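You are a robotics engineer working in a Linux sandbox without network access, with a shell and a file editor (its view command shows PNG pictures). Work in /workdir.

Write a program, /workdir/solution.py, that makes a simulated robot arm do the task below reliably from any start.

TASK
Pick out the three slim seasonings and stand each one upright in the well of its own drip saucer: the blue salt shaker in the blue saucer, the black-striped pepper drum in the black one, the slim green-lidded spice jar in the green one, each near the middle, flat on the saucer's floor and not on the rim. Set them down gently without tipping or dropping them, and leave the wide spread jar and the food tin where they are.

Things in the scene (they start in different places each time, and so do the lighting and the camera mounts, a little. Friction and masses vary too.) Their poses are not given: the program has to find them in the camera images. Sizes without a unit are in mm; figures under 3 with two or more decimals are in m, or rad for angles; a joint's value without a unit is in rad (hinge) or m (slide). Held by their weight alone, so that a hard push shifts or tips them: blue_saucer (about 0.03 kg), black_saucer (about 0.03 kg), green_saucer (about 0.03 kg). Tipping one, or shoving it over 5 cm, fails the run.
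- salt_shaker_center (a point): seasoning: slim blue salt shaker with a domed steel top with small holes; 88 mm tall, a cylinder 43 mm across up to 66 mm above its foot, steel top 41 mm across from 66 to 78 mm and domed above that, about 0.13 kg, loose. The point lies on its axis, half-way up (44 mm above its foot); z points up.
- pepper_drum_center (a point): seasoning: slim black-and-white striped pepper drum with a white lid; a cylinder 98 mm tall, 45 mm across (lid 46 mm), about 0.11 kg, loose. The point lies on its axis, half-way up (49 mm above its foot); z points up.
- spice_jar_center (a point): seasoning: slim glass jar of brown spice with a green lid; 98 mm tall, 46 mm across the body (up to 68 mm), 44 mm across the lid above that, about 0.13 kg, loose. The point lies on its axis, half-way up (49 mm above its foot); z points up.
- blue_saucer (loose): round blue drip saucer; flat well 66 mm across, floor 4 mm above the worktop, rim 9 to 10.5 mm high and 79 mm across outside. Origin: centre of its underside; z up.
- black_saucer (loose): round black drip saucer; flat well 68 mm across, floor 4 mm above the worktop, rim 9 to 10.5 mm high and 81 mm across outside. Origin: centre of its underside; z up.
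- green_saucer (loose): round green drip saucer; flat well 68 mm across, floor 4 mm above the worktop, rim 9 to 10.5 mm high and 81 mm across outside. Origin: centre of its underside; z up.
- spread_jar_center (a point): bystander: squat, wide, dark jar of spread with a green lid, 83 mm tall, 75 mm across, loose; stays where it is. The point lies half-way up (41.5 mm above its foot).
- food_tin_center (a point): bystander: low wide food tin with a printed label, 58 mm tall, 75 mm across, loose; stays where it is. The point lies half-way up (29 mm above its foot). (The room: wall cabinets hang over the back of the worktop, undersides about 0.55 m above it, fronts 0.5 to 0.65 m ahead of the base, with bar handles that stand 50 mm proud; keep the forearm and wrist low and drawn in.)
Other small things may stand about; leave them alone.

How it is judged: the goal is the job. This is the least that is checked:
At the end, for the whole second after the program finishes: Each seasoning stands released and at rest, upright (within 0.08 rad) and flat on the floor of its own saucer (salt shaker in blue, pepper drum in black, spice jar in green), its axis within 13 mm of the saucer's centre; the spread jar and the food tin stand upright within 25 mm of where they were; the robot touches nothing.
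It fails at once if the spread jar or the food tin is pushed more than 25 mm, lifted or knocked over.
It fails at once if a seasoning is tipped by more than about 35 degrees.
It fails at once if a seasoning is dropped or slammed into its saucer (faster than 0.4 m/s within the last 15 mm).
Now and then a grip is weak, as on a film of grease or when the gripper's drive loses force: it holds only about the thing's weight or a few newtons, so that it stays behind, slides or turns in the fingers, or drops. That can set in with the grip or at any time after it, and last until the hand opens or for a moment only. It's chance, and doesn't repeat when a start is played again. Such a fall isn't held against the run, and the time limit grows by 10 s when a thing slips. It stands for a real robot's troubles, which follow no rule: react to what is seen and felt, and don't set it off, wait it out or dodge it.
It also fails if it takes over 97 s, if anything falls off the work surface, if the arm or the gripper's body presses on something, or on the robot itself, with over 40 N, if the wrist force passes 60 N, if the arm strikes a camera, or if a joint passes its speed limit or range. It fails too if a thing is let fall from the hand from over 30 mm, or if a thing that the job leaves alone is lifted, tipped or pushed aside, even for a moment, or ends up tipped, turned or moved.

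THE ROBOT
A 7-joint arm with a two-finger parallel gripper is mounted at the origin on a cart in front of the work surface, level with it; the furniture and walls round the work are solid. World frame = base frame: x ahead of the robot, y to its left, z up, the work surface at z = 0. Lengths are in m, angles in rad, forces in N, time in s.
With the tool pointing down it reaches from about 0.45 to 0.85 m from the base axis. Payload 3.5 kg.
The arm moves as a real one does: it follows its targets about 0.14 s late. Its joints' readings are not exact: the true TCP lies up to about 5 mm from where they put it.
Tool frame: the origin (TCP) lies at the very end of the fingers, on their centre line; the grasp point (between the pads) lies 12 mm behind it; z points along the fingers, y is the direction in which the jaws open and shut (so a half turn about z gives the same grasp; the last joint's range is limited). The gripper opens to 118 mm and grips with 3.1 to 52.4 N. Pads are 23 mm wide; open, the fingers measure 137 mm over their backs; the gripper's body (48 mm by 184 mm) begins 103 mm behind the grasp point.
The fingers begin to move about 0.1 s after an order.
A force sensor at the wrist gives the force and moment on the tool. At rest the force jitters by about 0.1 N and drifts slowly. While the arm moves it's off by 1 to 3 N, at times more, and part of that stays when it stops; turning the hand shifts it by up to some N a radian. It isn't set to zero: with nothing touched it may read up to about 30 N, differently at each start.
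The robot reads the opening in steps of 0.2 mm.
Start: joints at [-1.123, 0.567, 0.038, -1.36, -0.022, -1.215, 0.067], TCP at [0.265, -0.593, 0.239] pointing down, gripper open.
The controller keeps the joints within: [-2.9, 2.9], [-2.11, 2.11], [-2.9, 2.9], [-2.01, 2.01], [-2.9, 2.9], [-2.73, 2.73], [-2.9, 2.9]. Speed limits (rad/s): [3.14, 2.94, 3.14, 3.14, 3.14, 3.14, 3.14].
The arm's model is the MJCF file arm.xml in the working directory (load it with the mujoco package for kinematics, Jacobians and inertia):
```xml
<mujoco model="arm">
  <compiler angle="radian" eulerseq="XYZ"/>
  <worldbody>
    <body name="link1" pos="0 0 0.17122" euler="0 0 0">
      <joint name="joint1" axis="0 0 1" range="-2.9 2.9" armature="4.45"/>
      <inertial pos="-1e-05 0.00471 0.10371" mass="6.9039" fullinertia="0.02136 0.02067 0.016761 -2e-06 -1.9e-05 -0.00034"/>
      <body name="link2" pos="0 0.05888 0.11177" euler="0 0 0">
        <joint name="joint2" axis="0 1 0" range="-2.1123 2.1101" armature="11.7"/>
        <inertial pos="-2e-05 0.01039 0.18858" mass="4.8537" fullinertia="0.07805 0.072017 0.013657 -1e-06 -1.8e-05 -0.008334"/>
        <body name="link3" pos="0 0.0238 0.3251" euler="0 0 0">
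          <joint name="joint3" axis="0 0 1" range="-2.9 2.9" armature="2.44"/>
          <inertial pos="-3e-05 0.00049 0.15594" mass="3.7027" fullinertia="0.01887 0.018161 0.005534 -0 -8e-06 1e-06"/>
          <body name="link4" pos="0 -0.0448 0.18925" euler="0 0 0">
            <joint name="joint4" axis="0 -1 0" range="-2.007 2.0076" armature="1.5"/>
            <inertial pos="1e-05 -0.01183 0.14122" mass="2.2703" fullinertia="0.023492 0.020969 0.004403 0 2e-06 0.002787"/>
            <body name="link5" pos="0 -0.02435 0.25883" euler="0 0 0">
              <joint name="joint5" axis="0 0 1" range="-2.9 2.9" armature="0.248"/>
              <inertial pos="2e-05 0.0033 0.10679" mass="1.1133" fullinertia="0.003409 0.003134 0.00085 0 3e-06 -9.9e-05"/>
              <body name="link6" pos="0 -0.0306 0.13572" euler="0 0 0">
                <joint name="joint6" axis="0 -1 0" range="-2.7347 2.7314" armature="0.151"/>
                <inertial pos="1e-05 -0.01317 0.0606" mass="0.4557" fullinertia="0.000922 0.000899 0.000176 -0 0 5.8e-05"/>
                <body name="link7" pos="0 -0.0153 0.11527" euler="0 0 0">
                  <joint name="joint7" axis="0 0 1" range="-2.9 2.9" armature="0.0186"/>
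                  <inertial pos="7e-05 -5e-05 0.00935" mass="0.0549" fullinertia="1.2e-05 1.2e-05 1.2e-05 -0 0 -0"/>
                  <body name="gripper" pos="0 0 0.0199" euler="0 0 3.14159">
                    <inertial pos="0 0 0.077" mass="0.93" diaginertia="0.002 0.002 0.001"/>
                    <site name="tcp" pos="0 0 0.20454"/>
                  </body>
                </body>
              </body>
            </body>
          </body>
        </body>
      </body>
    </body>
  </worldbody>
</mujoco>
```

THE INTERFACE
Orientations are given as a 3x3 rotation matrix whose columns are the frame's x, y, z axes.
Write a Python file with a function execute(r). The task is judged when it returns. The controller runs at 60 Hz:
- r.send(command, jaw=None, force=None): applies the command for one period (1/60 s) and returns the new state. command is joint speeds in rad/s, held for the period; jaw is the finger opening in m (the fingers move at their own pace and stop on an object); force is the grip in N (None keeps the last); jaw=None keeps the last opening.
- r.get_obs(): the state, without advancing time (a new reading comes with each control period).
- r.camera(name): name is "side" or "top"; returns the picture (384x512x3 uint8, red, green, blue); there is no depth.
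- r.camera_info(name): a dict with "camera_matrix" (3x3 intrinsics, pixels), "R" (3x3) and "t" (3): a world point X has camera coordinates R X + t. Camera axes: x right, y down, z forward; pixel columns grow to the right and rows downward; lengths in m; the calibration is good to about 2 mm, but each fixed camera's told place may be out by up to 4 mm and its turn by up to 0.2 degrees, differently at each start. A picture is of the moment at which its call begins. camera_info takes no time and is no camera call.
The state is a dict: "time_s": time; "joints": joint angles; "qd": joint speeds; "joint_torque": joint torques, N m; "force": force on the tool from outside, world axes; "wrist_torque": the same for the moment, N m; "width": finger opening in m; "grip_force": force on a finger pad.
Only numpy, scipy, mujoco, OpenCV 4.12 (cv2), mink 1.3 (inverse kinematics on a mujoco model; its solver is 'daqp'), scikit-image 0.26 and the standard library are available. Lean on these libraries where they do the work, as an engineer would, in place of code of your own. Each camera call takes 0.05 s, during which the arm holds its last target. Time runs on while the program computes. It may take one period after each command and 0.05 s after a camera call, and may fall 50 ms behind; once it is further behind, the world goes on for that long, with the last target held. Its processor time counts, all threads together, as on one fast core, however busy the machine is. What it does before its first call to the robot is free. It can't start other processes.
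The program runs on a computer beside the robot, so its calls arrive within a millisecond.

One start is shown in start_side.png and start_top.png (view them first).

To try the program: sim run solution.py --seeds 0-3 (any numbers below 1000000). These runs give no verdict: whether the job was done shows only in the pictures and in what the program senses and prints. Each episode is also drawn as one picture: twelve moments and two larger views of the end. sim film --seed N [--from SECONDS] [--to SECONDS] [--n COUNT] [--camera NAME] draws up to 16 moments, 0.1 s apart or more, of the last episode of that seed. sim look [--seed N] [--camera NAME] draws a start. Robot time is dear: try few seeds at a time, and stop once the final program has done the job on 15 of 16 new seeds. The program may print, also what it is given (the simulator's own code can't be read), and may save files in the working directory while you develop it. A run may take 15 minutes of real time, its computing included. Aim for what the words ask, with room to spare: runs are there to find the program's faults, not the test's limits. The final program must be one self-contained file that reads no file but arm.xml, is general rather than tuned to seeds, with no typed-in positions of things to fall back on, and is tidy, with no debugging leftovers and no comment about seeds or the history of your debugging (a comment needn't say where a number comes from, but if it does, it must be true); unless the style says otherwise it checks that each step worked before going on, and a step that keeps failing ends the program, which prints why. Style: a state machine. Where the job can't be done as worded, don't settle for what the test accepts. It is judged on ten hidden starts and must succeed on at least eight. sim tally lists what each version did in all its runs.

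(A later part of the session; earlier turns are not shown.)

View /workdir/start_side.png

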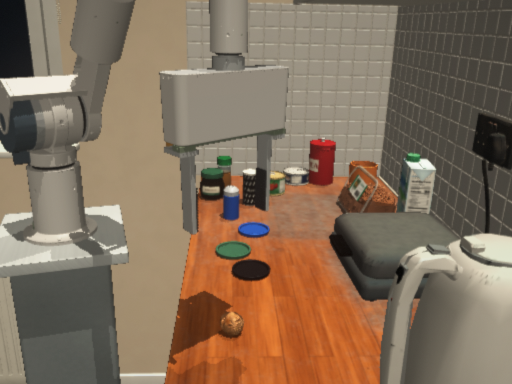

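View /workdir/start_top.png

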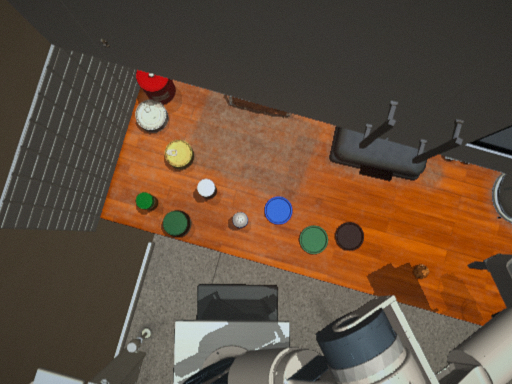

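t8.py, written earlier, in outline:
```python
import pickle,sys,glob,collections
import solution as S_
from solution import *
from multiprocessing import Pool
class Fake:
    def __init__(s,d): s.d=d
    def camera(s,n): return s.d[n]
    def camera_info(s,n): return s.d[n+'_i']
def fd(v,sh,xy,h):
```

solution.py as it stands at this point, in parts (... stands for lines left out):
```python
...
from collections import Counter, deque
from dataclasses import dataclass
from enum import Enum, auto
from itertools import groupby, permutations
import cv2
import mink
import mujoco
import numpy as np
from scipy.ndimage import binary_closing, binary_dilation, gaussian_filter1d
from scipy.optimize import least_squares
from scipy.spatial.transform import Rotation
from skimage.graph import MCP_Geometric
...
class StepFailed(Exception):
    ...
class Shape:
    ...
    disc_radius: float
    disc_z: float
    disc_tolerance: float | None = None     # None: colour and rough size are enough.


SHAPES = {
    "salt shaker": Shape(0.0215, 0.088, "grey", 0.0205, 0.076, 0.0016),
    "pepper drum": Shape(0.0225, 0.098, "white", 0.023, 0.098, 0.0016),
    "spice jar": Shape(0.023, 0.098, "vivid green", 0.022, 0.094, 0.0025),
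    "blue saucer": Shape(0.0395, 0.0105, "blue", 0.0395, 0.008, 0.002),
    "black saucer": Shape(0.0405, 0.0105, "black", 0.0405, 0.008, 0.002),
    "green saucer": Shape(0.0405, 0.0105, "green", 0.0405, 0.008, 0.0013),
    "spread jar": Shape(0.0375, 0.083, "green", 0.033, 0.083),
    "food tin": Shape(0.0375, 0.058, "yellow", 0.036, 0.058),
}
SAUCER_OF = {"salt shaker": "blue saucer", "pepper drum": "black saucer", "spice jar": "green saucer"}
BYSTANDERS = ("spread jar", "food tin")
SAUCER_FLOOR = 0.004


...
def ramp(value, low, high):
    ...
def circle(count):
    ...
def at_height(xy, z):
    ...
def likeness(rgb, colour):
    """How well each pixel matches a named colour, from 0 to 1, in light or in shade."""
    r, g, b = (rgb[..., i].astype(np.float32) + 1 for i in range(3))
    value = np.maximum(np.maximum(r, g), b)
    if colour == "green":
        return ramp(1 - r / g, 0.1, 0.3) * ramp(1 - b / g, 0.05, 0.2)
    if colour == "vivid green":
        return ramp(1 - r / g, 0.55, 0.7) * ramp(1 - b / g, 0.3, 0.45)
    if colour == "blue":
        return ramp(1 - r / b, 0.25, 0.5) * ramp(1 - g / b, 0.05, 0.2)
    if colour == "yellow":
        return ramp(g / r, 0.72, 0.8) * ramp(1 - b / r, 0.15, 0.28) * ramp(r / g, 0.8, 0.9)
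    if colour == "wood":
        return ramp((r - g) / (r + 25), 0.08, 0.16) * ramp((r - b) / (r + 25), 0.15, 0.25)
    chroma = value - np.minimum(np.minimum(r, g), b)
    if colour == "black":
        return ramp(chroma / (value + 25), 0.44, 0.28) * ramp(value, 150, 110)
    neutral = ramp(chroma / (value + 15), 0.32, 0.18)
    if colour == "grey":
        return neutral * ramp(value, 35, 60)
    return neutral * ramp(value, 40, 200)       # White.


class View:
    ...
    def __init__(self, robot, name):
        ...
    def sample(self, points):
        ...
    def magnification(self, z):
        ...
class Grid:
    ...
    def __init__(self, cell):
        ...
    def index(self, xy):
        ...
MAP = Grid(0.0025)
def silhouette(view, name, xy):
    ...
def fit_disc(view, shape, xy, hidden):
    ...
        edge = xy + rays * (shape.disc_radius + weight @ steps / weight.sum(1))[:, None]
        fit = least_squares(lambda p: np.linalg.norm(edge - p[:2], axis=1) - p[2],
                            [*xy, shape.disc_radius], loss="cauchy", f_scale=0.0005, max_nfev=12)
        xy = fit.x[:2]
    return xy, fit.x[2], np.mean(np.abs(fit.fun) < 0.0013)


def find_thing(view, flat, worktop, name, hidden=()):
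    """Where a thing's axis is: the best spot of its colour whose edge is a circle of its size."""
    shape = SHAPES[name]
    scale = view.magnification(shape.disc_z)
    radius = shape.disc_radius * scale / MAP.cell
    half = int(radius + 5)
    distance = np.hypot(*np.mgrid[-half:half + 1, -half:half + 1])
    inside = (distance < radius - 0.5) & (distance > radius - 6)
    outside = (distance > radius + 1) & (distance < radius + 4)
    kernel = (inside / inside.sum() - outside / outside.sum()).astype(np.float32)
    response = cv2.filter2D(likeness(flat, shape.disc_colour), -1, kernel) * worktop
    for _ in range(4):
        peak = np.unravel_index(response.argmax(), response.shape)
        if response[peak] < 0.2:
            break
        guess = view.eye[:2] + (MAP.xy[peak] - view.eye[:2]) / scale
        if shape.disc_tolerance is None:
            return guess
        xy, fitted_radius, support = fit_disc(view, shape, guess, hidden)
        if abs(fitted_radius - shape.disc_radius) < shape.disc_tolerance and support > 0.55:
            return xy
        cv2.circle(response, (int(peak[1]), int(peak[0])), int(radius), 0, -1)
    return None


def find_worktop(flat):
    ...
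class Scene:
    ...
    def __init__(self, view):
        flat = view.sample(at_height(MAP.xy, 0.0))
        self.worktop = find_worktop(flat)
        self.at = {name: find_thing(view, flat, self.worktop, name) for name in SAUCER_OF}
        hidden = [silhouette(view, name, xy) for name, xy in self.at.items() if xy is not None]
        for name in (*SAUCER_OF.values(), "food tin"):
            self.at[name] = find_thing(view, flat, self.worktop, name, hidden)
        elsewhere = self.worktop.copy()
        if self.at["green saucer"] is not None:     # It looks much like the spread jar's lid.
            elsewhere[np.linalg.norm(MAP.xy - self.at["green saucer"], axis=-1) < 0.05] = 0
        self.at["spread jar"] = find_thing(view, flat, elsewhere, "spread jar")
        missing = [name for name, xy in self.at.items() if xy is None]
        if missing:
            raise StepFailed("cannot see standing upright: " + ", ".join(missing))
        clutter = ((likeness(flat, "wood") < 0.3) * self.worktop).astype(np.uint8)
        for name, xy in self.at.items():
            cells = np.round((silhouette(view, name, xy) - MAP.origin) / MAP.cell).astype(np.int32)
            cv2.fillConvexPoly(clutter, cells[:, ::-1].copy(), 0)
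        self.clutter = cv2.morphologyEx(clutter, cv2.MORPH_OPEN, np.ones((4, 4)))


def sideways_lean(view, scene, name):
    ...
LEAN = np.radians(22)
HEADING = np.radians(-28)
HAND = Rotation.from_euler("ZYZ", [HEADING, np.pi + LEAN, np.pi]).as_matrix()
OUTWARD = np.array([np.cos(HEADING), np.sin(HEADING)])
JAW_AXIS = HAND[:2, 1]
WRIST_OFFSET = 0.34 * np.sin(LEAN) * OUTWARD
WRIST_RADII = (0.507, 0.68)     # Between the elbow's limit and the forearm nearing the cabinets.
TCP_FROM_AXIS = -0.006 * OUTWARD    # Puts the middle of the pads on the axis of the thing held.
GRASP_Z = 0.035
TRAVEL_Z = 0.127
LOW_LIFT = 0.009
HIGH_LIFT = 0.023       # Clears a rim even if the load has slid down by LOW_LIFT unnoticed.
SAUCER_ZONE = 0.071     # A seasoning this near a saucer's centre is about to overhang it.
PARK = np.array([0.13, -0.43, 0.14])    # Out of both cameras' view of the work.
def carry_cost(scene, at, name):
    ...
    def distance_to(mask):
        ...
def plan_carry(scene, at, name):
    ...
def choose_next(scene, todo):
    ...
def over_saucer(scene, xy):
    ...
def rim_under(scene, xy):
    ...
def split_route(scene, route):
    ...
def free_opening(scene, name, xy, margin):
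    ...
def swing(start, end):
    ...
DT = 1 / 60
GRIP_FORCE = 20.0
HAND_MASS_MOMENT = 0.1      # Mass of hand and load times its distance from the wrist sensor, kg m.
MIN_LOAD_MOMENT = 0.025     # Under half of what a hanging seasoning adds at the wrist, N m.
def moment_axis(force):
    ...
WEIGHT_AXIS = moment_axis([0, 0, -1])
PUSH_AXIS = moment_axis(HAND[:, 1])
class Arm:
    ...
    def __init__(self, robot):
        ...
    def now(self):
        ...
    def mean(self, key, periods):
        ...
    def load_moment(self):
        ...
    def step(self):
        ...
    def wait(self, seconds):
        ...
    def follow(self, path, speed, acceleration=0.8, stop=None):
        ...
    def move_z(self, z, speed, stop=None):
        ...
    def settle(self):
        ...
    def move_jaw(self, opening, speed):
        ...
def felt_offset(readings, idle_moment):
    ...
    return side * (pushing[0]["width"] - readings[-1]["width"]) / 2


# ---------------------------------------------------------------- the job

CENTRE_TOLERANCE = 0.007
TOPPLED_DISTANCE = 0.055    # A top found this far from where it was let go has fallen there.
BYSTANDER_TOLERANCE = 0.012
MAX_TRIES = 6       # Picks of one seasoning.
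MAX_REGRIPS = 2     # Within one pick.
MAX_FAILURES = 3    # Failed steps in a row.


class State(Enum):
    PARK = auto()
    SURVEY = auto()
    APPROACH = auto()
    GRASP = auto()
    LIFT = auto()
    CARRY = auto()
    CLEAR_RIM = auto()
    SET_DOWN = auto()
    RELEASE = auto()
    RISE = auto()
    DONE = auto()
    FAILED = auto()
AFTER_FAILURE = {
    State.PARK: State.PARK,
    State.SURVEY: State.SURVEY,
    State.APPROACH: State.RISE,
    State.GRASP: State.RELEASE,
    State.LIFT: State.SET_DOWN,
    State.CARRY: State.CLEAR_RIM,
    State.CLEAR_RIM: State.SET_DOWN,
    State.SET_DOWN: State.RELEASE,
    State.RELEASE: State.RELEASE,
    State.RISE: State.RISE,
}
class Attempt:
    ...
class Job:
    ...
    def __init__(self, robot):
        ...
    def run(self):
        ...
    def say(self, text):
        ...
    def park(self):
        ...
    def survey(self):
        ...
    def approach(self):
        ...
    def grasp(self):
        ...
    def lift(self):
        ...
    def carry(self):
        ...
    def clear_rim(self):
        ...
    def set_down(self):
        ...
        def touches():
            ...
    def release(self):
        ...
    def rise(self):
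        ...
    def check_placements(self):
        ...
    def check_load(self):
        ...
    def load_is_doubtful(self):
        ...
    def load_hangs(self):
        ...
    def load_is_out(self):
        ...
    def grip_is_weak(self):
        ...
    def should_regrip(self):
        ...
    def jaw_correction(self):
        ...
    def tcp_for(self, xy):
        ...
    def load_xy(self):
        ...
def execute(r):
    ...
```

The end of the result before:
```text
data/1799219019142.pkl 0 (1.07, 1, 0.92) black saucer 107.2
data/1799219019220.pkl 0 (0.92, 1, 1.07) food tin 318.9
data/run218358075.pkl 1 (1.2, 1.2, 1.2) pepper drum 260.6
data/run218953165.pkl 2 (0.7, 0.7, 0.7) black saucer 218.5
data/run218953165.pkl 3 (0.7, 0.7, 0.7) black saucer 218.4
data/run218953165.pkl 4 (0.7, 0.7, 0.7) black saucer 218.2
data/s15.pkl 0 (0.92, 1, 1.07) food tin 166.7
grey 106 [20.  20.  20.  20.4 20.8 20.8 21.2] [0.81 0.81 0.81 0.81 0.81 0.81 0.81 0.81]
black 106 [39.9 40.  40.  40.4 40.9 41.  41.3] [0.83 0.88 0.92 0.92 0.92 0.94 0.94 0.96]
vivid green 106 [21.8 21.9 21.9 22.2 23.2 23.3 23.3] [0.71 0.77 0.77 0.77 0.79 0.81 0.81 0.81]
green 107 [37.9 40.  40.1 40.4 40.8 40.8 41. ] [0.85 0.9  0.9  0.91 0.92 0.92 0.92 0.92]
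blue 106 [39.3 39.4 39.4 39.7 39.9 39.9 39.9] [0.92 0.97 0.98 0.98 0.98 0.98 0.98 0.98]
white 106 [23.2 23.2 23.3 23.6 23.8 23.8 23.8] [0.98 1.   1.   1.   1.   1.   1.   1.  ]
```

```bash
cd /workdir; python - <<'E'
s=open('solution.py').read()
def rep(a,b):
    global s
    assert s.count(a)==1,a
    s=s.replace(a,b)
rep('"white", 0.023, 0.098, 0.0016','"white", 0.0235, 0.098, 0.0014')
rep("ramp(1 - b / r, 0.15, 0.28) * ramp(r / g, 0.8, 0.9)","ramp(1 - b / g, 0.12, 0.22) * ramp(r / g, 0.7, 0.8)")
a=s.index("        for name in (*SAUCER_OF.values(), \"food tin\"):");b=s.index("        missing = [")
s=s[:a]+'''        # The wide things look alike in some light, so each claims its spot, the least mistakable first.
        unclaimed = self.worktop.copy()
        for name in ("blue saucer", "green saucer", "spread jar", "black saucer", "food tin"):
            self.at[name] = find_thing(view, flat, unclaimed, name, hidden)
            if self.at[name] is not None:
                unclaimed[np.linalg.norm(MAP.xy - self.at[name], axis=-1) < 0.05] = 0
'''+s[b:]
rep("def find_thing(view, flat, worktop, name, hidden=()):","def find_thing(view, flat, region, name, hidden=()):")
rep("kernel) * worktop","kernel) * region")
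open('solution.py','w').write(s)
E
OMP_NUM_THREADS=1 python t8.py
```

```text
data/1799219010985.pkl 0 (1.07, 1, 0.92) food tin 6.8
data/1799219011507.pkl 0 (0.92, 1, 1.07) food tin 6.8
blue 106 [39.3 39.4 39.4 39.7 39.9 39.9 39.9] [0.92 0.97 0.98 0.98 0.98 0.98 0.98 0.98]
green 107 [37.9 40.  40.1 40.4 40.8 40.8 41. ] [0.85 0.9  0.9  0.91 0.92 0.92 0.92 0.92]
black 106 [39.9 40.  40.  40.4 40.9 41.  41.3] [0.83 0.88 0.92 0.92 0.92 0.94 0.94 0.96]
vivid green 106 [21.8 21.9 21.9 22.2 23.2 23.3 23.3] [0.71 0.77 0.77 0.77 0.79 0.81 0.81 0.81]
white 106 [23.2 23.2 23.3 23.6 23.8 23.8 23.8] [0.98 1.   1.   1.   1.   1.   1.   1.  ]
grey 106 [20.  20.  20.  20.4 20.8 20.8 21.2] [0.81 0.81 0.81 0.81 0.81 0.81 0.81 0.81]
```

```bash
cd /workdir; sed -i 's/"yellow", 0.036, 0.058/"yellow", 0.0345, 0.058/; s/BYSTANDER_TOLERANCE = 0.012/BYSTANDER_TOLERANCE = 0.015/' solution.py; OMP_NUM_THREADS=1 python t8.py | grep data/; awk 'length>120' solution.py; md5sum solution.py; sim run solution.py --seeds 200-207 | grep -v -e printed -e drawn | cut -c1-170
```

```text
data/1799219010985.pkl 0 (1.07, 1, 0.92) food tin 10.2
data/1799219011507.pkl 0 (0.92, 1, 1.07) food tin 6.8
data/1799219013091.pkl 0 (0.92, 1, 1.07) food tin 7.6
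data/1799219018577.pkl 0 (1.07, 1, 0.92) food tin 6.8
data/1799219027198.pkl 0 (1.07, 1, 0.92) food tin 6.8
data/1799219028907.pkl 0 (0.92, 1, 1.07) food tin 14.0
data/1799219037952.pkl 0 (0.92, 1, 1.07) food tin 10.7
data/1799219038291.pkl 0 (0.92, 1, 1.07) food tin 7.6
data/1799219042444.pkl 0 (0.92, 1, 1.07) food tin 12.0
data/1799219045811.pkl 0 (0.92, 1, 1.07) food tin 12.0
data/1799219056918.pkl 0 (1.07, 1, 0.92) food tin 13.5
data/1799219056918.pkl 0 (0.92, 1, 1.07) food tin 19.3
data/1799219060320.pkl 0 (0.92, 1, 1.07) food tin 8.6
data/1799219063055.pkl 0 (1.07, 1, 0.92) food tin 10.2
data/run216969458.pkl 0 (1.07, 1, 0.92) food tin 6.8
data/run216969458.pkl 1 (1.07, 1, 0.92) food tin 6.8
data/run216969458.pkl 2 (1.07, 1, 0.92) food tin 6.8
data/run217686493.pkl 1 (1.07, 1, 0.92) food tin 6.8
data/run217686493.pkl 2 (1.07, 1, 0.92) food tin 6.8
data/run218044241.pkl 0 (1.07, 1, 0.92) food tin 6.8
data/run218044241.pkl 1 (1.07, 1, 0.92) food tin 6.8
data/run218044241.pkl 2 (1.07, 1, 0.92) food tin 6.8
data/run218044241.pkl 3 (1.07, 1, 0.92) food tin 6.8
data/run218044241.pkl 4 (1.07, 1, 0.92) food tin 6.8
data/run218071422.pkl 0 (1.07, 1, 0.92) food tin 6.8
data/run218071422.pkl 2 (1.07, 1, 0.92) food tin 6.8
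data/run218071422.pkl 3 (1.07, 1, 0.92) food tin 6.8
data/run218953165.pkl 0 (0.92, 1, 1.07) food tin 7.6
data/run218953165.pkl 1 (0.92, 1, 1.07) food tin 7.6
data/run218953165.pkl 2 (0.92, 1, 1.07) food tin 7.6
data/run218953165.pkl 3 (0.92, 1, 1.07) food tin 7.6
data/run218953165.pkl 4 (0.92, 1, 1.07) food tin 7.6
data/s1.pkl 0 (1.07, 1, 0.92) food tin 6.8
data/s11.pkl 0 (1.07, 1, 0.92) food tin 6.8
data/s11.pkl 0 (0.92, 1, 1.07) food tin 16.9
data/s11.pkl 0 (0.7, 0.7, 0.7) food tin 13.5
data/s14.pkl 0 (1.07, 1, 0.92) food tin 6.8
data/s15.pkl 0 (0.92, 1, 1.07) food tin 17.3
data/s8.pkl 0 (1.07, 1, 0.92) food tin 6.8
data/s9.pkl 0 (1.07, 1, 0.92) food tin 10.2
f0dcbb16eabb2b91656968439b83b06d  solution.py
seed 200: ran (51.76 s, 1.12 s of it while the program computed)
  peaks (forces smoothed over 0.04 s; joint_speed as a share of its limit): {'wrist_N': 6.15, 'joint_speed': 0.31}
     16.2 s  the spice jar is 4.1 mm from the middle of its saucer
     33.9 s  the salt shaker is 3.1 mm from the middle of its saucer
     50.5 s  the pepper drum is 2.8 mm from the middle of its saucer
     50.5 s  all three seasonings stand in their saucers
seed 201: ran (50.88 s, 0.89 s of it while the program computed)
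  peaks (forces smoothed over 0.04 s; joint_speed as a share of its limit): {'wrist_N': 6.26, 'joint_speed': 0.31}
     15.7 s  the spice jar is 1.7 mm from the middle of its saucer
     32.5 s  the salt shaker is 2.0 mm from the middle of its saucer
     49.6 s  the pepper drum is 2.2 mm from the middle of its saucer
     49.6 s  all three seasonings stand in their saucers
seed 202: ran (68.5 s, 1.25 s of it while the program computed)
  peaks (forces smoothed over 0.04 s; joint_speed as a share of its limit): {'wrist_N': 6.45, 'joint_speed': 0.31}
      7.2 s  the grip on the spice jar is weak, gripping again
     19.7 s  the spice jar is 2.8 mm from the middle of its saucer
     26.1 s  CARRY failed: the salt shaker has slipped down
     36.4 s  the grip on the salt shaker is weak, gripping again
     51.0 s  the salt shaker is 4.1 mm from the middle of its saucer
     67.2 s  the pepper drum is 2.6 mm from the middle of its saucer
     67.2 s  all three seasonings stand in their saucers
seed 203: ran (50.38 s, 1.23 s of it while the program computed)
  peaks (forces smoothed over 0.04 s; joint_speed as a share of its limit): {'wrist_N': 6.84, 'joint_speed': 0.31}
     18.3 s  the salt shaker is 3.7 mm from the middle of its saucer
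     33.6 s  the pepper drum is 2.6 mm from the middle of its saucer
     49.1 s  the spice jar is 3.5 mm from the middle of its saucer
     49.1 s  all three seasonings stand in their saucers
seed 204: ran (51.85 s, 1.02 s of it while the program computed)
  peaks (forces smoothed over 0.04 s; joint_speed as a share of its limit): {'wrist_N': 6.42, 'joint_speed': 0.31}
     18.1 s  the pepper drum is 2.8 mm from the middle of its saucer
     33.8 s  the salt shaker is 2.4 mm from the middle of its saucer
     50.5 s  the spice jar is 3.6 mm from the middle of its saucer
     50.5 s  all three seasonings stand in their saucers
seed 205: ran (53.38 s, 0.87 s of it while the program computed)
  peaks (forces smoothed over 0.04 s; joint_speed as a share of its limit): {'wrist_N': 6.51, 'joint_speed': 0.31}
      6.7 s  the grip on the pepper drum is weak, gripping again
     19.6 s  the pepper drum is 2.9 mm from the middle of its saucer
     34.9 s  the salt shaker is 1.9 mm from the middle of its saucer
     40.2 s  the grip on the spice jar is weak, gripping again
     52.1 s  the spice jar is 2.5 mm from the middle of its saucer
     52.1 s  all three seasonings stand in their saucers
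seed 206: ran (52.64 s, 0.81 s of it while the program computed)
  peaks (forces smoothed over 0.04 s; joint_speed as a share of its limit): {'wrist_N': 20.37, 'joint_speed': 0.31}
     16.2 s  the spice jar is 6.5 mm from the middle of its saucer
     33.6 s  the pepper drum is 3.5 mm from the middle of its saucer
     51.3 s  the salt shaker is 3.3 mm from the middle of its saucer
     51.3 s  all three seasonings stand in their saucers
seed 207: ran (68.08 s, 0.97 s of it while the program computed)
  peaks (forces smoothed over 0.04 s; joint_speed as a share of its limit): {'wrist_N': 14.41, 'joint_speed': 0.31}
     17.1 s  the spice jar is 2.9 mm from the middle of its saucer
     34.4 s  the salt shaker is 3.8 mm from the middle of its saucer
     40.1 s  the grip on the pepper drum is weak, gripping again
     54.7 s  the pepper drum is 8.9 mm from the middle of its saucer
     66.8 s  the pepper drum is 1.7 mm from the middle of its saucer
     66.8 s  all three seasonings stand in their saucers
8 run
```

```bash
cd /workdir; sim film --seed 206 --from 8.5 --to 16 --n 12 --camera side; cat > t11.py <<'E'
import pickle
from solution import *
from t8 import Fake
rows=[]
for f in ['1799219010985','1799219056918','s11','s15','s0']:
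    d=pickle.load(open(f'data/{f}.pkl','rb'));row=[]
    for g in [(1,1,1),(1.07,1,.92),(.92,1,1.07)]:
        v=View(Fake({'top':np.clip(d['top']*np.array(g),0,255).astype('uint8'),'top_i':d['top_i']}),'top');fl=v.sample(at_height(MAP.xy,0));i,j=MAP.index(np.array([.62,.16]))
        c=fl[i-30:i+30,j-30:j+30];row+=[c,np.dstack([likeness(c,'yellow')*255]*3)]
    rows.append(np.hstack(row))
cv2.imwrite('pics/m.png',cv2.resize(np.vstack(rows).astype('uint8'),None,fx=4,fy=4,interpolation=0)[...,::-1])
E
python t11.py
```

View /workdir/pics/m.png

```bash
cd /workdir; ls -t pics | head -12
```

```text
picture: /workdir/pics/part_1_206.png
```

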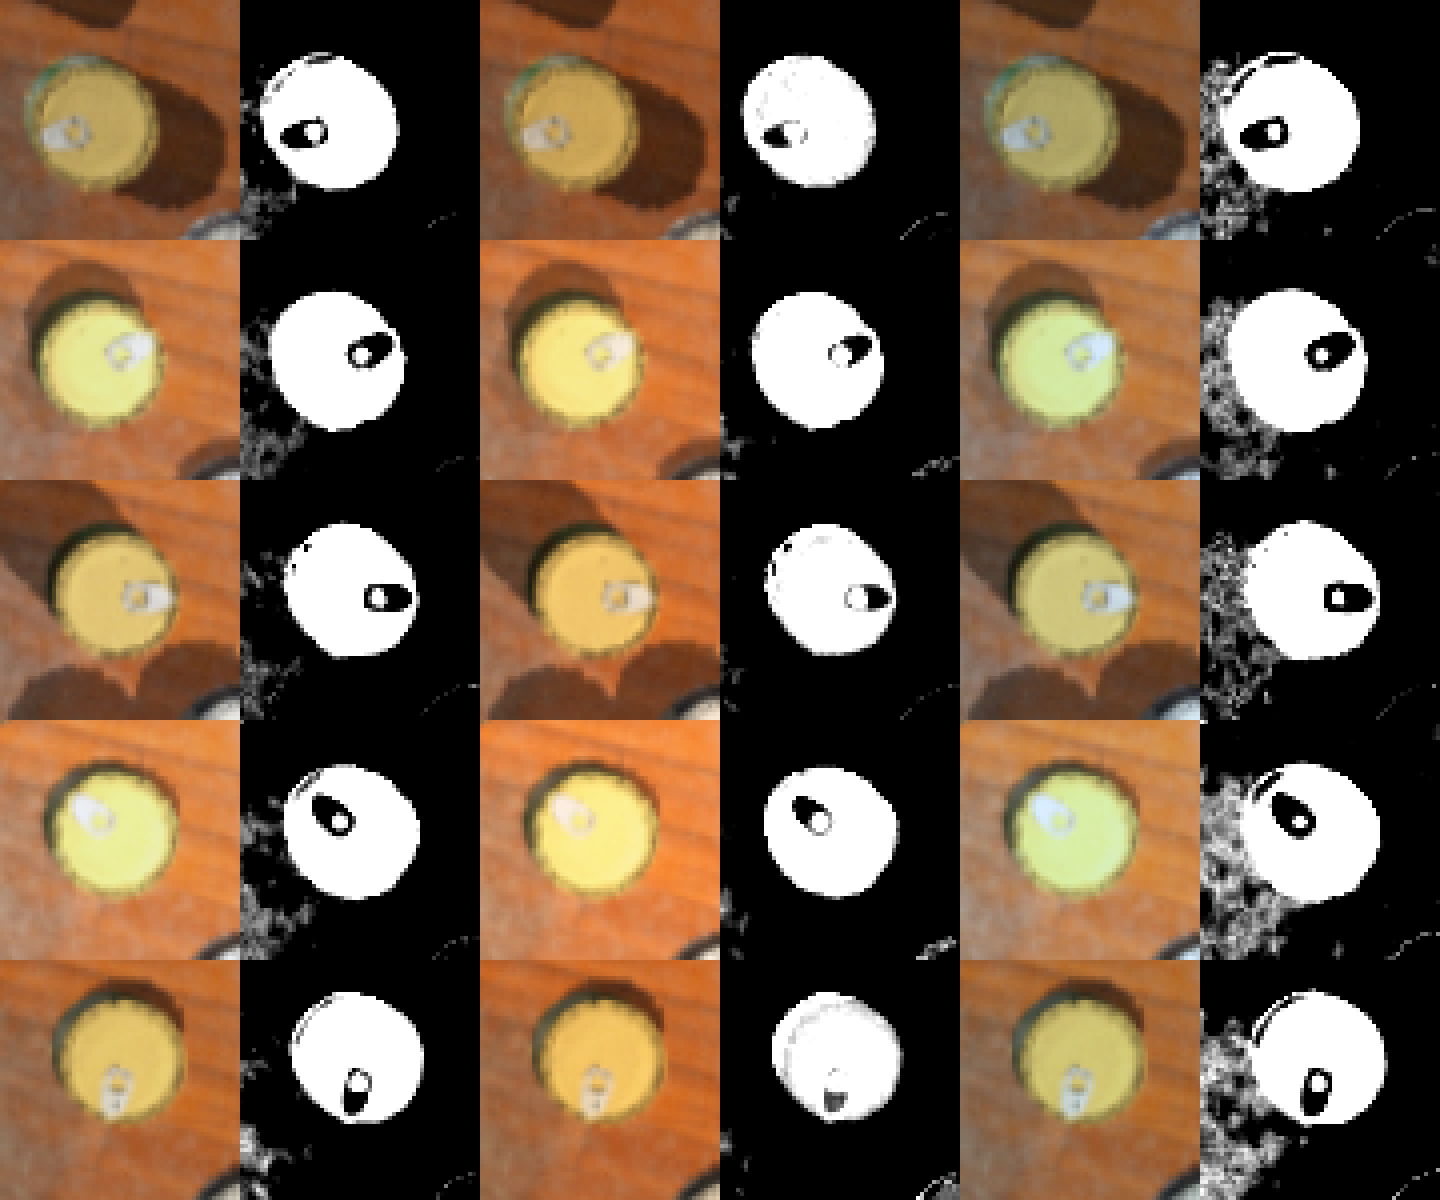

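```text
m.png
part_1_206.png
film_80_207.png
film_80_206.png
film_80_205.png
film_80_204.png
film_80_203.png
film_80_202.png
film_80_201.png
film_80_200.png
film_42_100.png
film_41_107.png
```

```bash
cd /workdir; sed -i 's/"yellow", 0.0345, 0.058/"yellow", 0.04, 0.035/' solution.py; sed -i 's/e>(6 if/e>(4 if/' t8.py; OMP_NUM_THREADS=1 python t8.py | grep data/
```

View /workdir/pics/film_80_206.png

View /workdir/pics/part_1_206.png

```text
data/run217017315.pkl 0 (0.92, 1, 1.07) food tin 5.5
data/run217017315.pkl 1 (0.92, 1, 1.07) food tin 5.5
```

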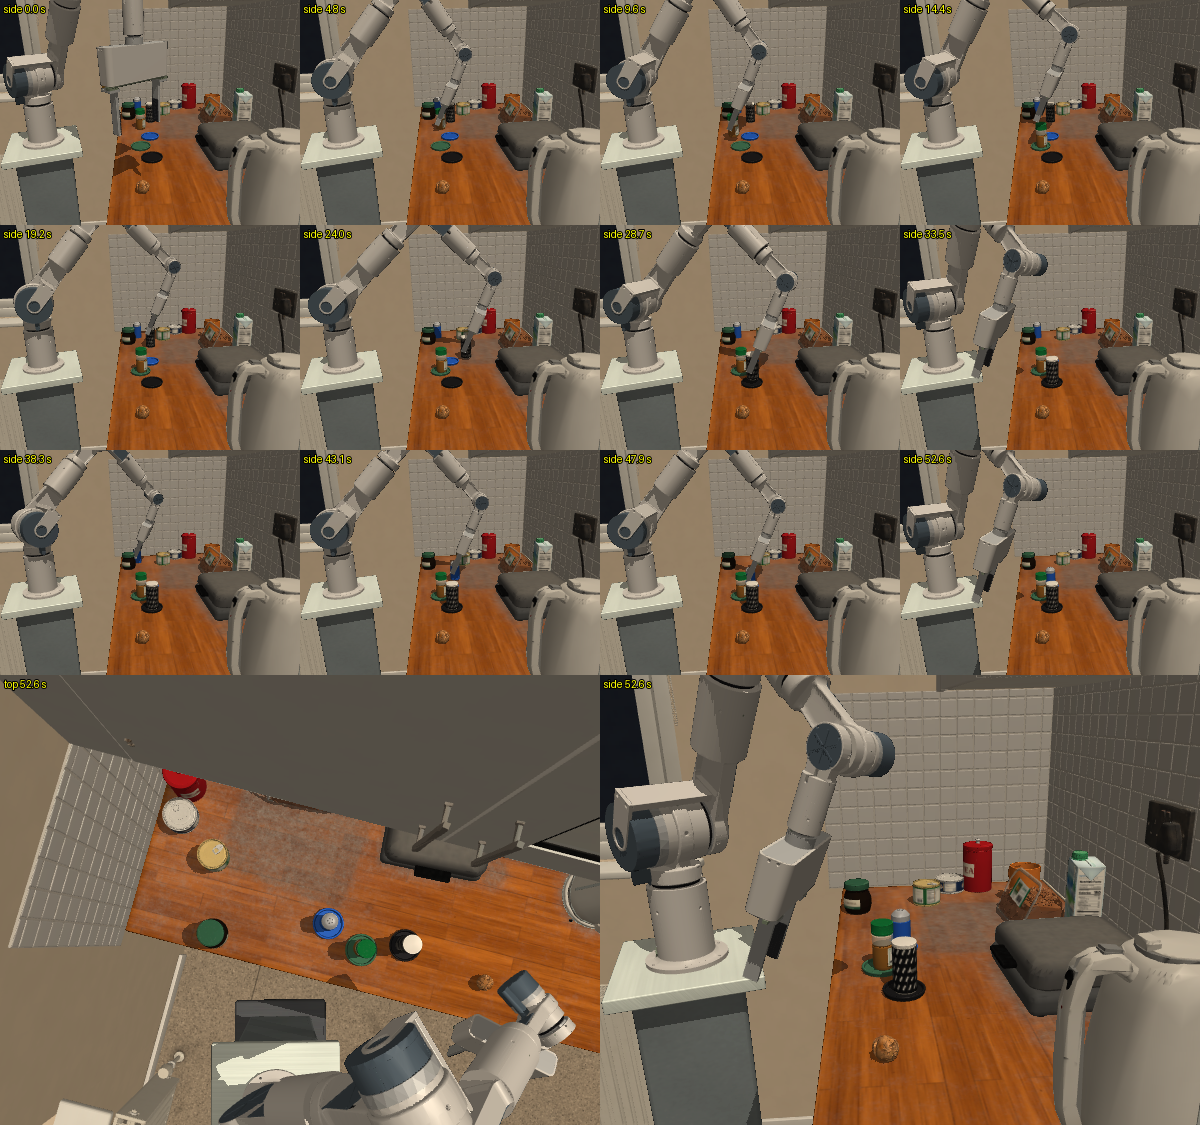

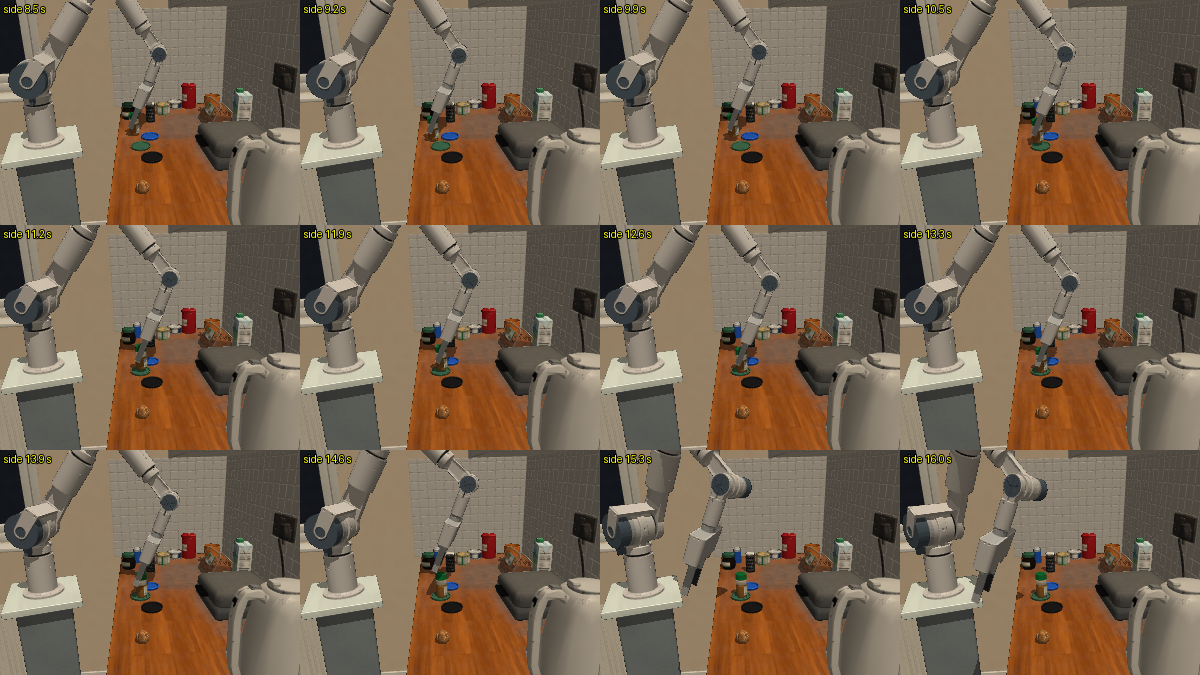

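```bash
cd /workdir; md5sum solution.py; sim run solution.py --seeds 300-307 | grep -v -e printed -e drawn | cut -c1-170
```

```text
830309277e5aedaa748cf377e69eee0c  solution.py
seed 300: ran (51.45 s, 1.03 s of it while the program computed)
  peaks (forces smoothed over 0.04 s; joint_speed as a share of its limit): {'wrist_N': 6.94, 'joint_speed': 0.31}
     15.7 s  the spice jar is 1.3 mm from the middle of its saucer
     32.2 s  the salt shaker is 1.6 mm from the middle of its saucer
     50.1 s  the pepper drum is 2.3 mm from the middle of its saucer
     50.1 s  all three seasonings stand in their saucers
seed 301: ran (52.08 s, 0.94 s of it while the program computed)
  peaks (forces smoothed over 0.04 s; joint_speed as a share of its limit): {'wrist_N': 7.07, 'joint_speed': 0.31}
     18.1 s  the salt shaker is 3.0 mm from the middle of its saucer
     33.8 s  the spice jar is 2.9 mm from the middle of its saucer
     50.8 s  the pepper drum is 2.6 mm from the middle of its saucer
     50.8 s  all three seasonings stand in their saucers
seed 302: ran (52.53 s, 0.92 s of it while the program computed)
  peaks (forces smoothed over 0.04 s; joint_speed as a share of its limit): {'wrist_N': 5.75, 'joint_speed': 0.31}
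     15.8 s  the salt shaker is 1.7 mm from the middle of its saucer
     31.8 s  the pepper drum is 3.7 mm from the middle of its saucer
     51.2 s  the spice jar is 4.7 mm from the middle of its saucer
     51.2 s  all three seasonings stand in their saucers
seed 303: ran (62.22 s, 1.27 s of it while the program computed)
  peaks (forces smoothed over 0.04 s; joint_speed as a share of its limit): {'wrist_N': 6.18, 'joint_speed': 0.31}
     16.4 s  the salt shaker is 1.1 mm from the middle of its saucer
     23.2 s  CARRY failed: the spice jar has slipped down
     44.5 s  the spice jar is 2.1 mm from the middle of its saucer
     60.9 s  the pepper drum is 0.9 mm from the middle of its saucer
     60.9 s  all three seasonings stand in their saucers
seed 304: ran (51.58 s, 0.86 s of it while the program computed)
  peaks (forces smoothed over 0.04 s; joint_speed as a share of its limit): {'wrist_N': 6.34, 'joint_speed': 0.31}
     18.1 s  the pepper drum is 2.9 mm from the middle of its saucer
     33.5 s  the salt shaker is 3.2 mm from the middle of its saucer
     50.3 s  the spice jar is 3.6 mm from the middle of its saucer
     50.3 s  all three seasonings stand in their saucers
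seed 305: ran (53.42 s, 1.17 s of it while the program computed)
  peaks (forces smoothed over 0.04 s; joint_speed as a share of its limit): {'wrist_N': 4.7, 'joint_speed': 0.31}
      7.1 s  the grip on the pepper drum is weak, gripping again
     18.4 s  the pepper drum is 1.6 mm from the middle of its saucer
     35.1 s  the spice jar is 2.7 mm from the middle of its saucer
     40.3 s  the grip on the salt shaker is weak, gripping again
     52.1 s  the salt shaker is 2.4 mm from the middle of its saucer
     52.1 s  all three seasonings stand in their saucers
seed 306: ran (53.93 s, 1.07 s of it while the program computed)
  peaks (forces smoothed over 0.04 s; joint_speed as a share of its limit): {'wrist_N': 6.04, 'joint_speed': 0.31}
     18.1 s  the salt shaker is 2.1 mm from the middle of its saucer
     36.5 s  the spice jar is 3.2 mm from the middle of its saucer
     52.6 s  the pepper drum is 2.3 mm from the middle of its saucer
     52.6 s  all three seasonings stand in their saucers
seed 307: ran (51.3 s, 1.27 s of it while the program computed)
  peaks (forces smoothed over 0.04 s; joint_speed as a share of its limit): {'wrist_N': 19.63, 'joint_speed': 0.31}
     19.0 s  the salt shaker is 3.0 mm from the middle of its saucer
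     32.7 s  the spice jar is 1.2 mm from the middle of its saucer
     50.0 s  the pepper drum is 3.3 mm from the middle of its saucer
     50.0 s  all three seasonings stand in their saucers
8 run
```

```bash
cd /workdir; sim run solution.py --seeds 308-315 | grep -v -e printed -e drawn | cut -c1-170; sim tally; python - <<'E'
import cv2,glob,numpy as np
T=[]
for s in range(300,316):
    im=cv2.imread(sorted(glob.glob(f'pics/film_*_{s}.png'))[-1])
    t=np.hstack([cv2.resize(im[830:1000,140:460],None,fx=1,fy=1),im[850:1020,815:985]]);cv2.putText(t,str(s),(2,14),0,.5,(255,255,255));T.append(t)
cv2.imwrite('pics/m.png',cv2.resize(np.vstack([np.hstack(T[i:i+3]+[T[0]*0]*(3-len(T[i:i+3]))) for i in range(0,16,3)]),None,fx=1.35,fy=1.35,interpolation=cv2.INTER_CUBIC))
E
```

View /workdir/pics/m.png

```text
seed 308: ran (51.96 s, 0.94 s of it while the program computed)
  peaks (forces smoothed over 0.04 s; joint_speed as a share of its limit): {'wrist_N': 5.87, 'joint_speed': 0.31}
     19.6 s  the pepper drum is 2.6 mm from the middle of its saucer
     37.1 s  the spice jar is 3.1 mm from the middle of its saucer
     50.7 s  the salt shaker is 1.7 mm from the middle of its saucer
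     50.7 s  all three seasonings stand in their saucers
seed 309: ran (54.35 s, 1.2 s of it while the program computed)
  peaks (forces smoothed over 0.04 s; joint_speed as a share of its limit): {'wrist_N': 5.29, 'joint_speed': 0.31}
     17.2 s  the salt shaker is 1.6 mm from the middle of its saucer
     34.6 s  the pepper drum is 2.8 mm from the middle of its saucer
     53.0 s  the spice jar is 4.5 mm from the middle of its saucer
     53.0 s  all three seasonings stand in their saucers
seed 310: ran (50.64 s, 0.99 s of it while the program computed)
  peaks (forces smoothed over 0.04 s; joint_speed as a share of its limit): {'wrist_N': 21.24, 'joint_speed': 0.31}
     18.3 s  the spice jar is 2.3 mm from the middle of its saucer
     31.6 s  the pepper drum is 2.4 mm from the middle of its saucer
     49.3 s  the salt shaker is 2.0 mm from the middle of its saucer
     49.3 s  all three seasonings stand in their saucers
seed 311: ran (52.02 s, 1.2 s of it while the program computed)
  peaks (forces smoothed over 0.04 s; joint_speed as a share of its limit): {'wrist_N': 6.92, 'joint_speed': 0.31}
     16.6 s  the salt shaker is 1.7 mm from the middle of its saucer
     31.8 s  the pepper drum is 1.6 mm from the middle of its saucer
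     50.7 s  the spice jar is 4.0 mm from the middle of its saucer
     50.7 s  all three seasonings stand in their saucers
seed 312: ran (52.41 s, 0.91 s of it while the program computed)
  peaks (forces smoothed over 0.04 s; joint_speed as a share of its limit): {'wrist_N': 6.04, 'joint_speed': 0.31}
     18.2 s  the salt shaker is 2.7 mm from the middle of its saucer
     34.0 s  the pepper drum is 2.5 mm from the middle of its saucer
     51.1 s  the spice jar is 2.7 mm from the middle of its saucer
     51.1 s  all three seasonings stand in their saucers
seed 313: ran (53.98 s, 0.78 s of it while the program computed)
  peaks (forces smoothed over 0.04 s; joint_speed as a share of its limit): {'wrist_N': 20.41, 'joint_speed': 0.31}
     17.9 s  the pepper drum is 2.2 mm from the middle of its saucer
     35.9 s  the spice jar is 5.4 mm from the middle of its saucer
     52.7 s  the salt shaker is 3.3 mm from the middle of its saucer
     52.7 s  all three seasonings stand in their saucers
seed 314: ran (54.18 s, 0.71 s of it while the program computed)
  peaks (forces smoothed over 0.04 s; joint_speed as a share of its limit): {'wrist_N': 6.06, 'joint_speed': 0.31}
     18.8 s  the salt shaker is 3.5 mm from the middle of its saucer
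     36.2 s  the spice jar is 2.4 mm from the middle of its saucer
     52.9 s  the pepper drum is 2.5 mm from the middle of its saucer
     52.9 s  all three seasonings stand in their saucers
seed 315: ran (55.89 s, 1.26 s of it while the program computed)
  peaks (forces smoothed over 0.04 s; joint_speed as a share of its limit): {'wrist_N': 6.55, 'joint_speed': 0.31}
     18.2 s  the spice jar is 0.9 mm from the middle of its saucer
     37.0 s  the salt shaker is 3.2 mm from the middle of its saucer
     42.2 s  the grip on the pepper drum is weak, gripping again
     54.6 s  the pepper drum is 1.5 mm from the middle of its saucer
     54.6 s  all three seasonings stand in their saucers
8 run
versions 1-1: 2 runs
version 2, grab.py: 44 runs, on seeds 2-15,20-49; peak wrist force 0 N, highest fall 0 mm, largest shift of a thing to be left alone 0 mm
version 3, dev.py: 2 runs, on seeds 0-1; peak wrist force 11 N, highest fall 0 mm, largest shift of a thing to be left alone 0 mm
version 4, dev.py: 3 runs, on seeds 0-2; peak wrist force 29 N, highest fall 0 mm, largest shift of a thing to be left alone 0 mm
version 5, dev.py: 4 runs, on seeds 3-6; peak wrist force 7 N, highest fall 0 mm, largest shift of a thing to be left alone 0 mm
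version 6, devA.py: 2 runs, on seeds 1-2; peak wrist force 14 N, highest fall 1 mm, largest shift of a thing to be left alone 0 mm
version 7, devB.py: 2 runs, on seeds 0-1; peak wrist force 61 N, highest fall 8 mm, largest shift of a thing to be left alone 0 mm
version 8, devB.py: 2 runs, on seeds 0-1; peak wrist force 8 N, highest fall 13 mm, largest shift of a thing to be left alone 0 mm
version 9, devC.py: 2 runs, on seeds 3-4; peak wrist force 15 N, highest fall 0 mm, largest shift of a thing to be left alone 0 mm
version 10, solution.py: 8 runs, on seeds 100-107; peak wrist force 22 N, highest fall 0 mm, largest shift of a thing to be left alone 0 mm
version 11, dev.py: 1 runs, on seeds 100; peak wrist force 6 N, highest fall 0 mm, largest shift of a thing to be left alone 0 mm
version 12, solution.py: 8 runs, on seeds 200-207; peak wrist force 20 N, highest fall 0 mm, largest shift of a thing to be left alone 0 mm
version 13, solution.py as it stands: 16 runs, on seeds 300-315; peak wrist force 21 N, highest fall 0 mm, largest shift of a thing to be left alone 0 mm
```

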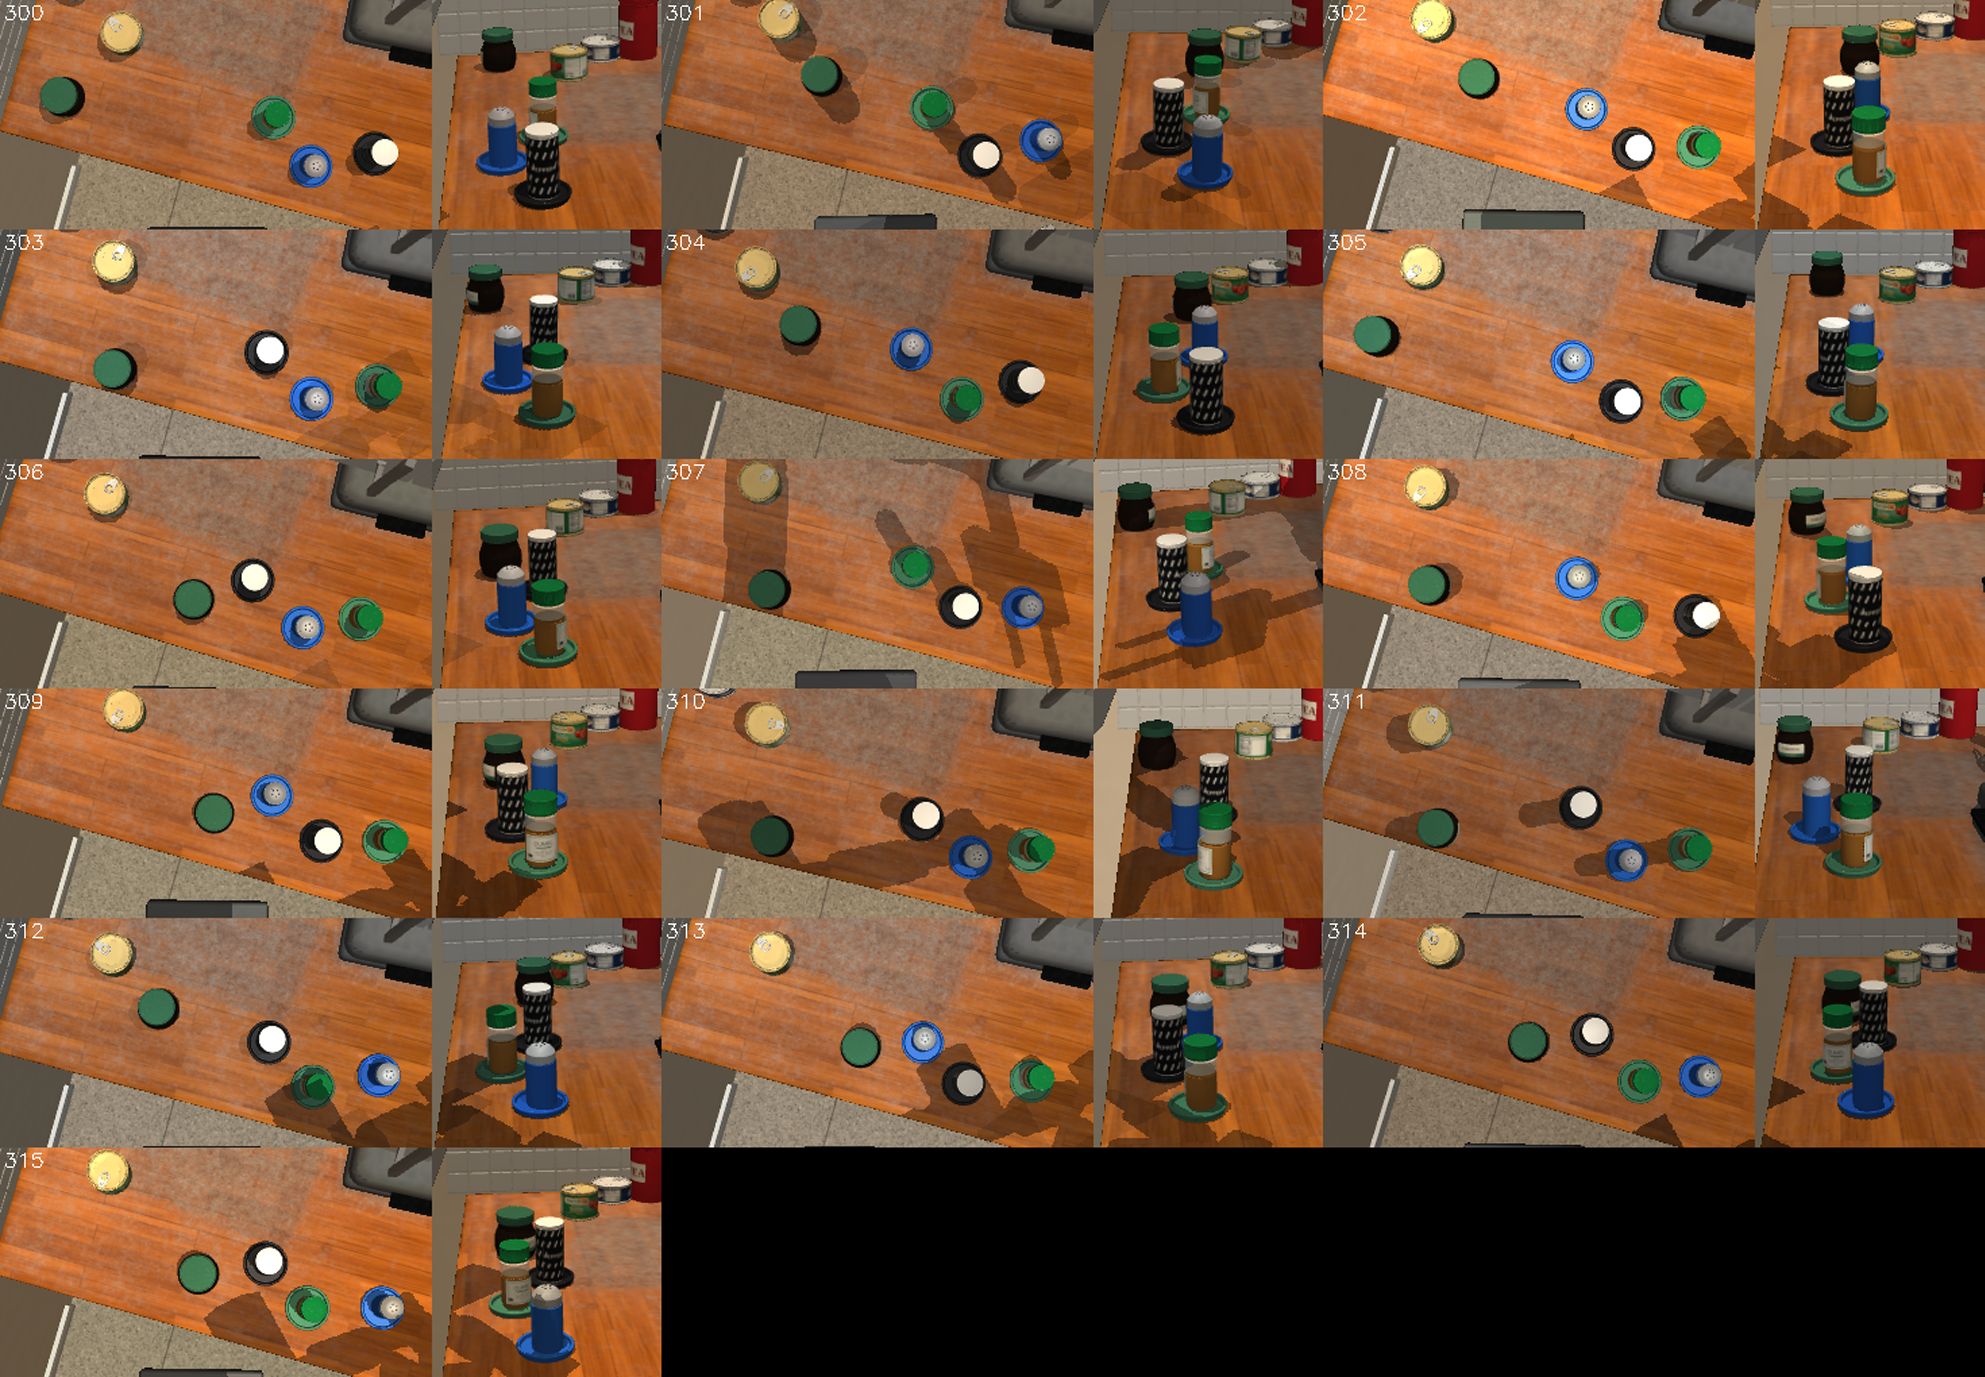

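```bash
cd /workdir; mkdir -p scratch; for f in *.py out.txt data __pycache__; do [ "$f" != solution.py ] && mv "$f" scratch/ 2>/dev/null; done; ls; md5sum solution.py; grep -n -i -e seed -e DBG -e 'open(' solution.py
```

```text
arm.xml
pics
scratch
solution.py
start_side.png
start_top.png
830309277e5aedaa748cf377e69eee0c  solution.py
```

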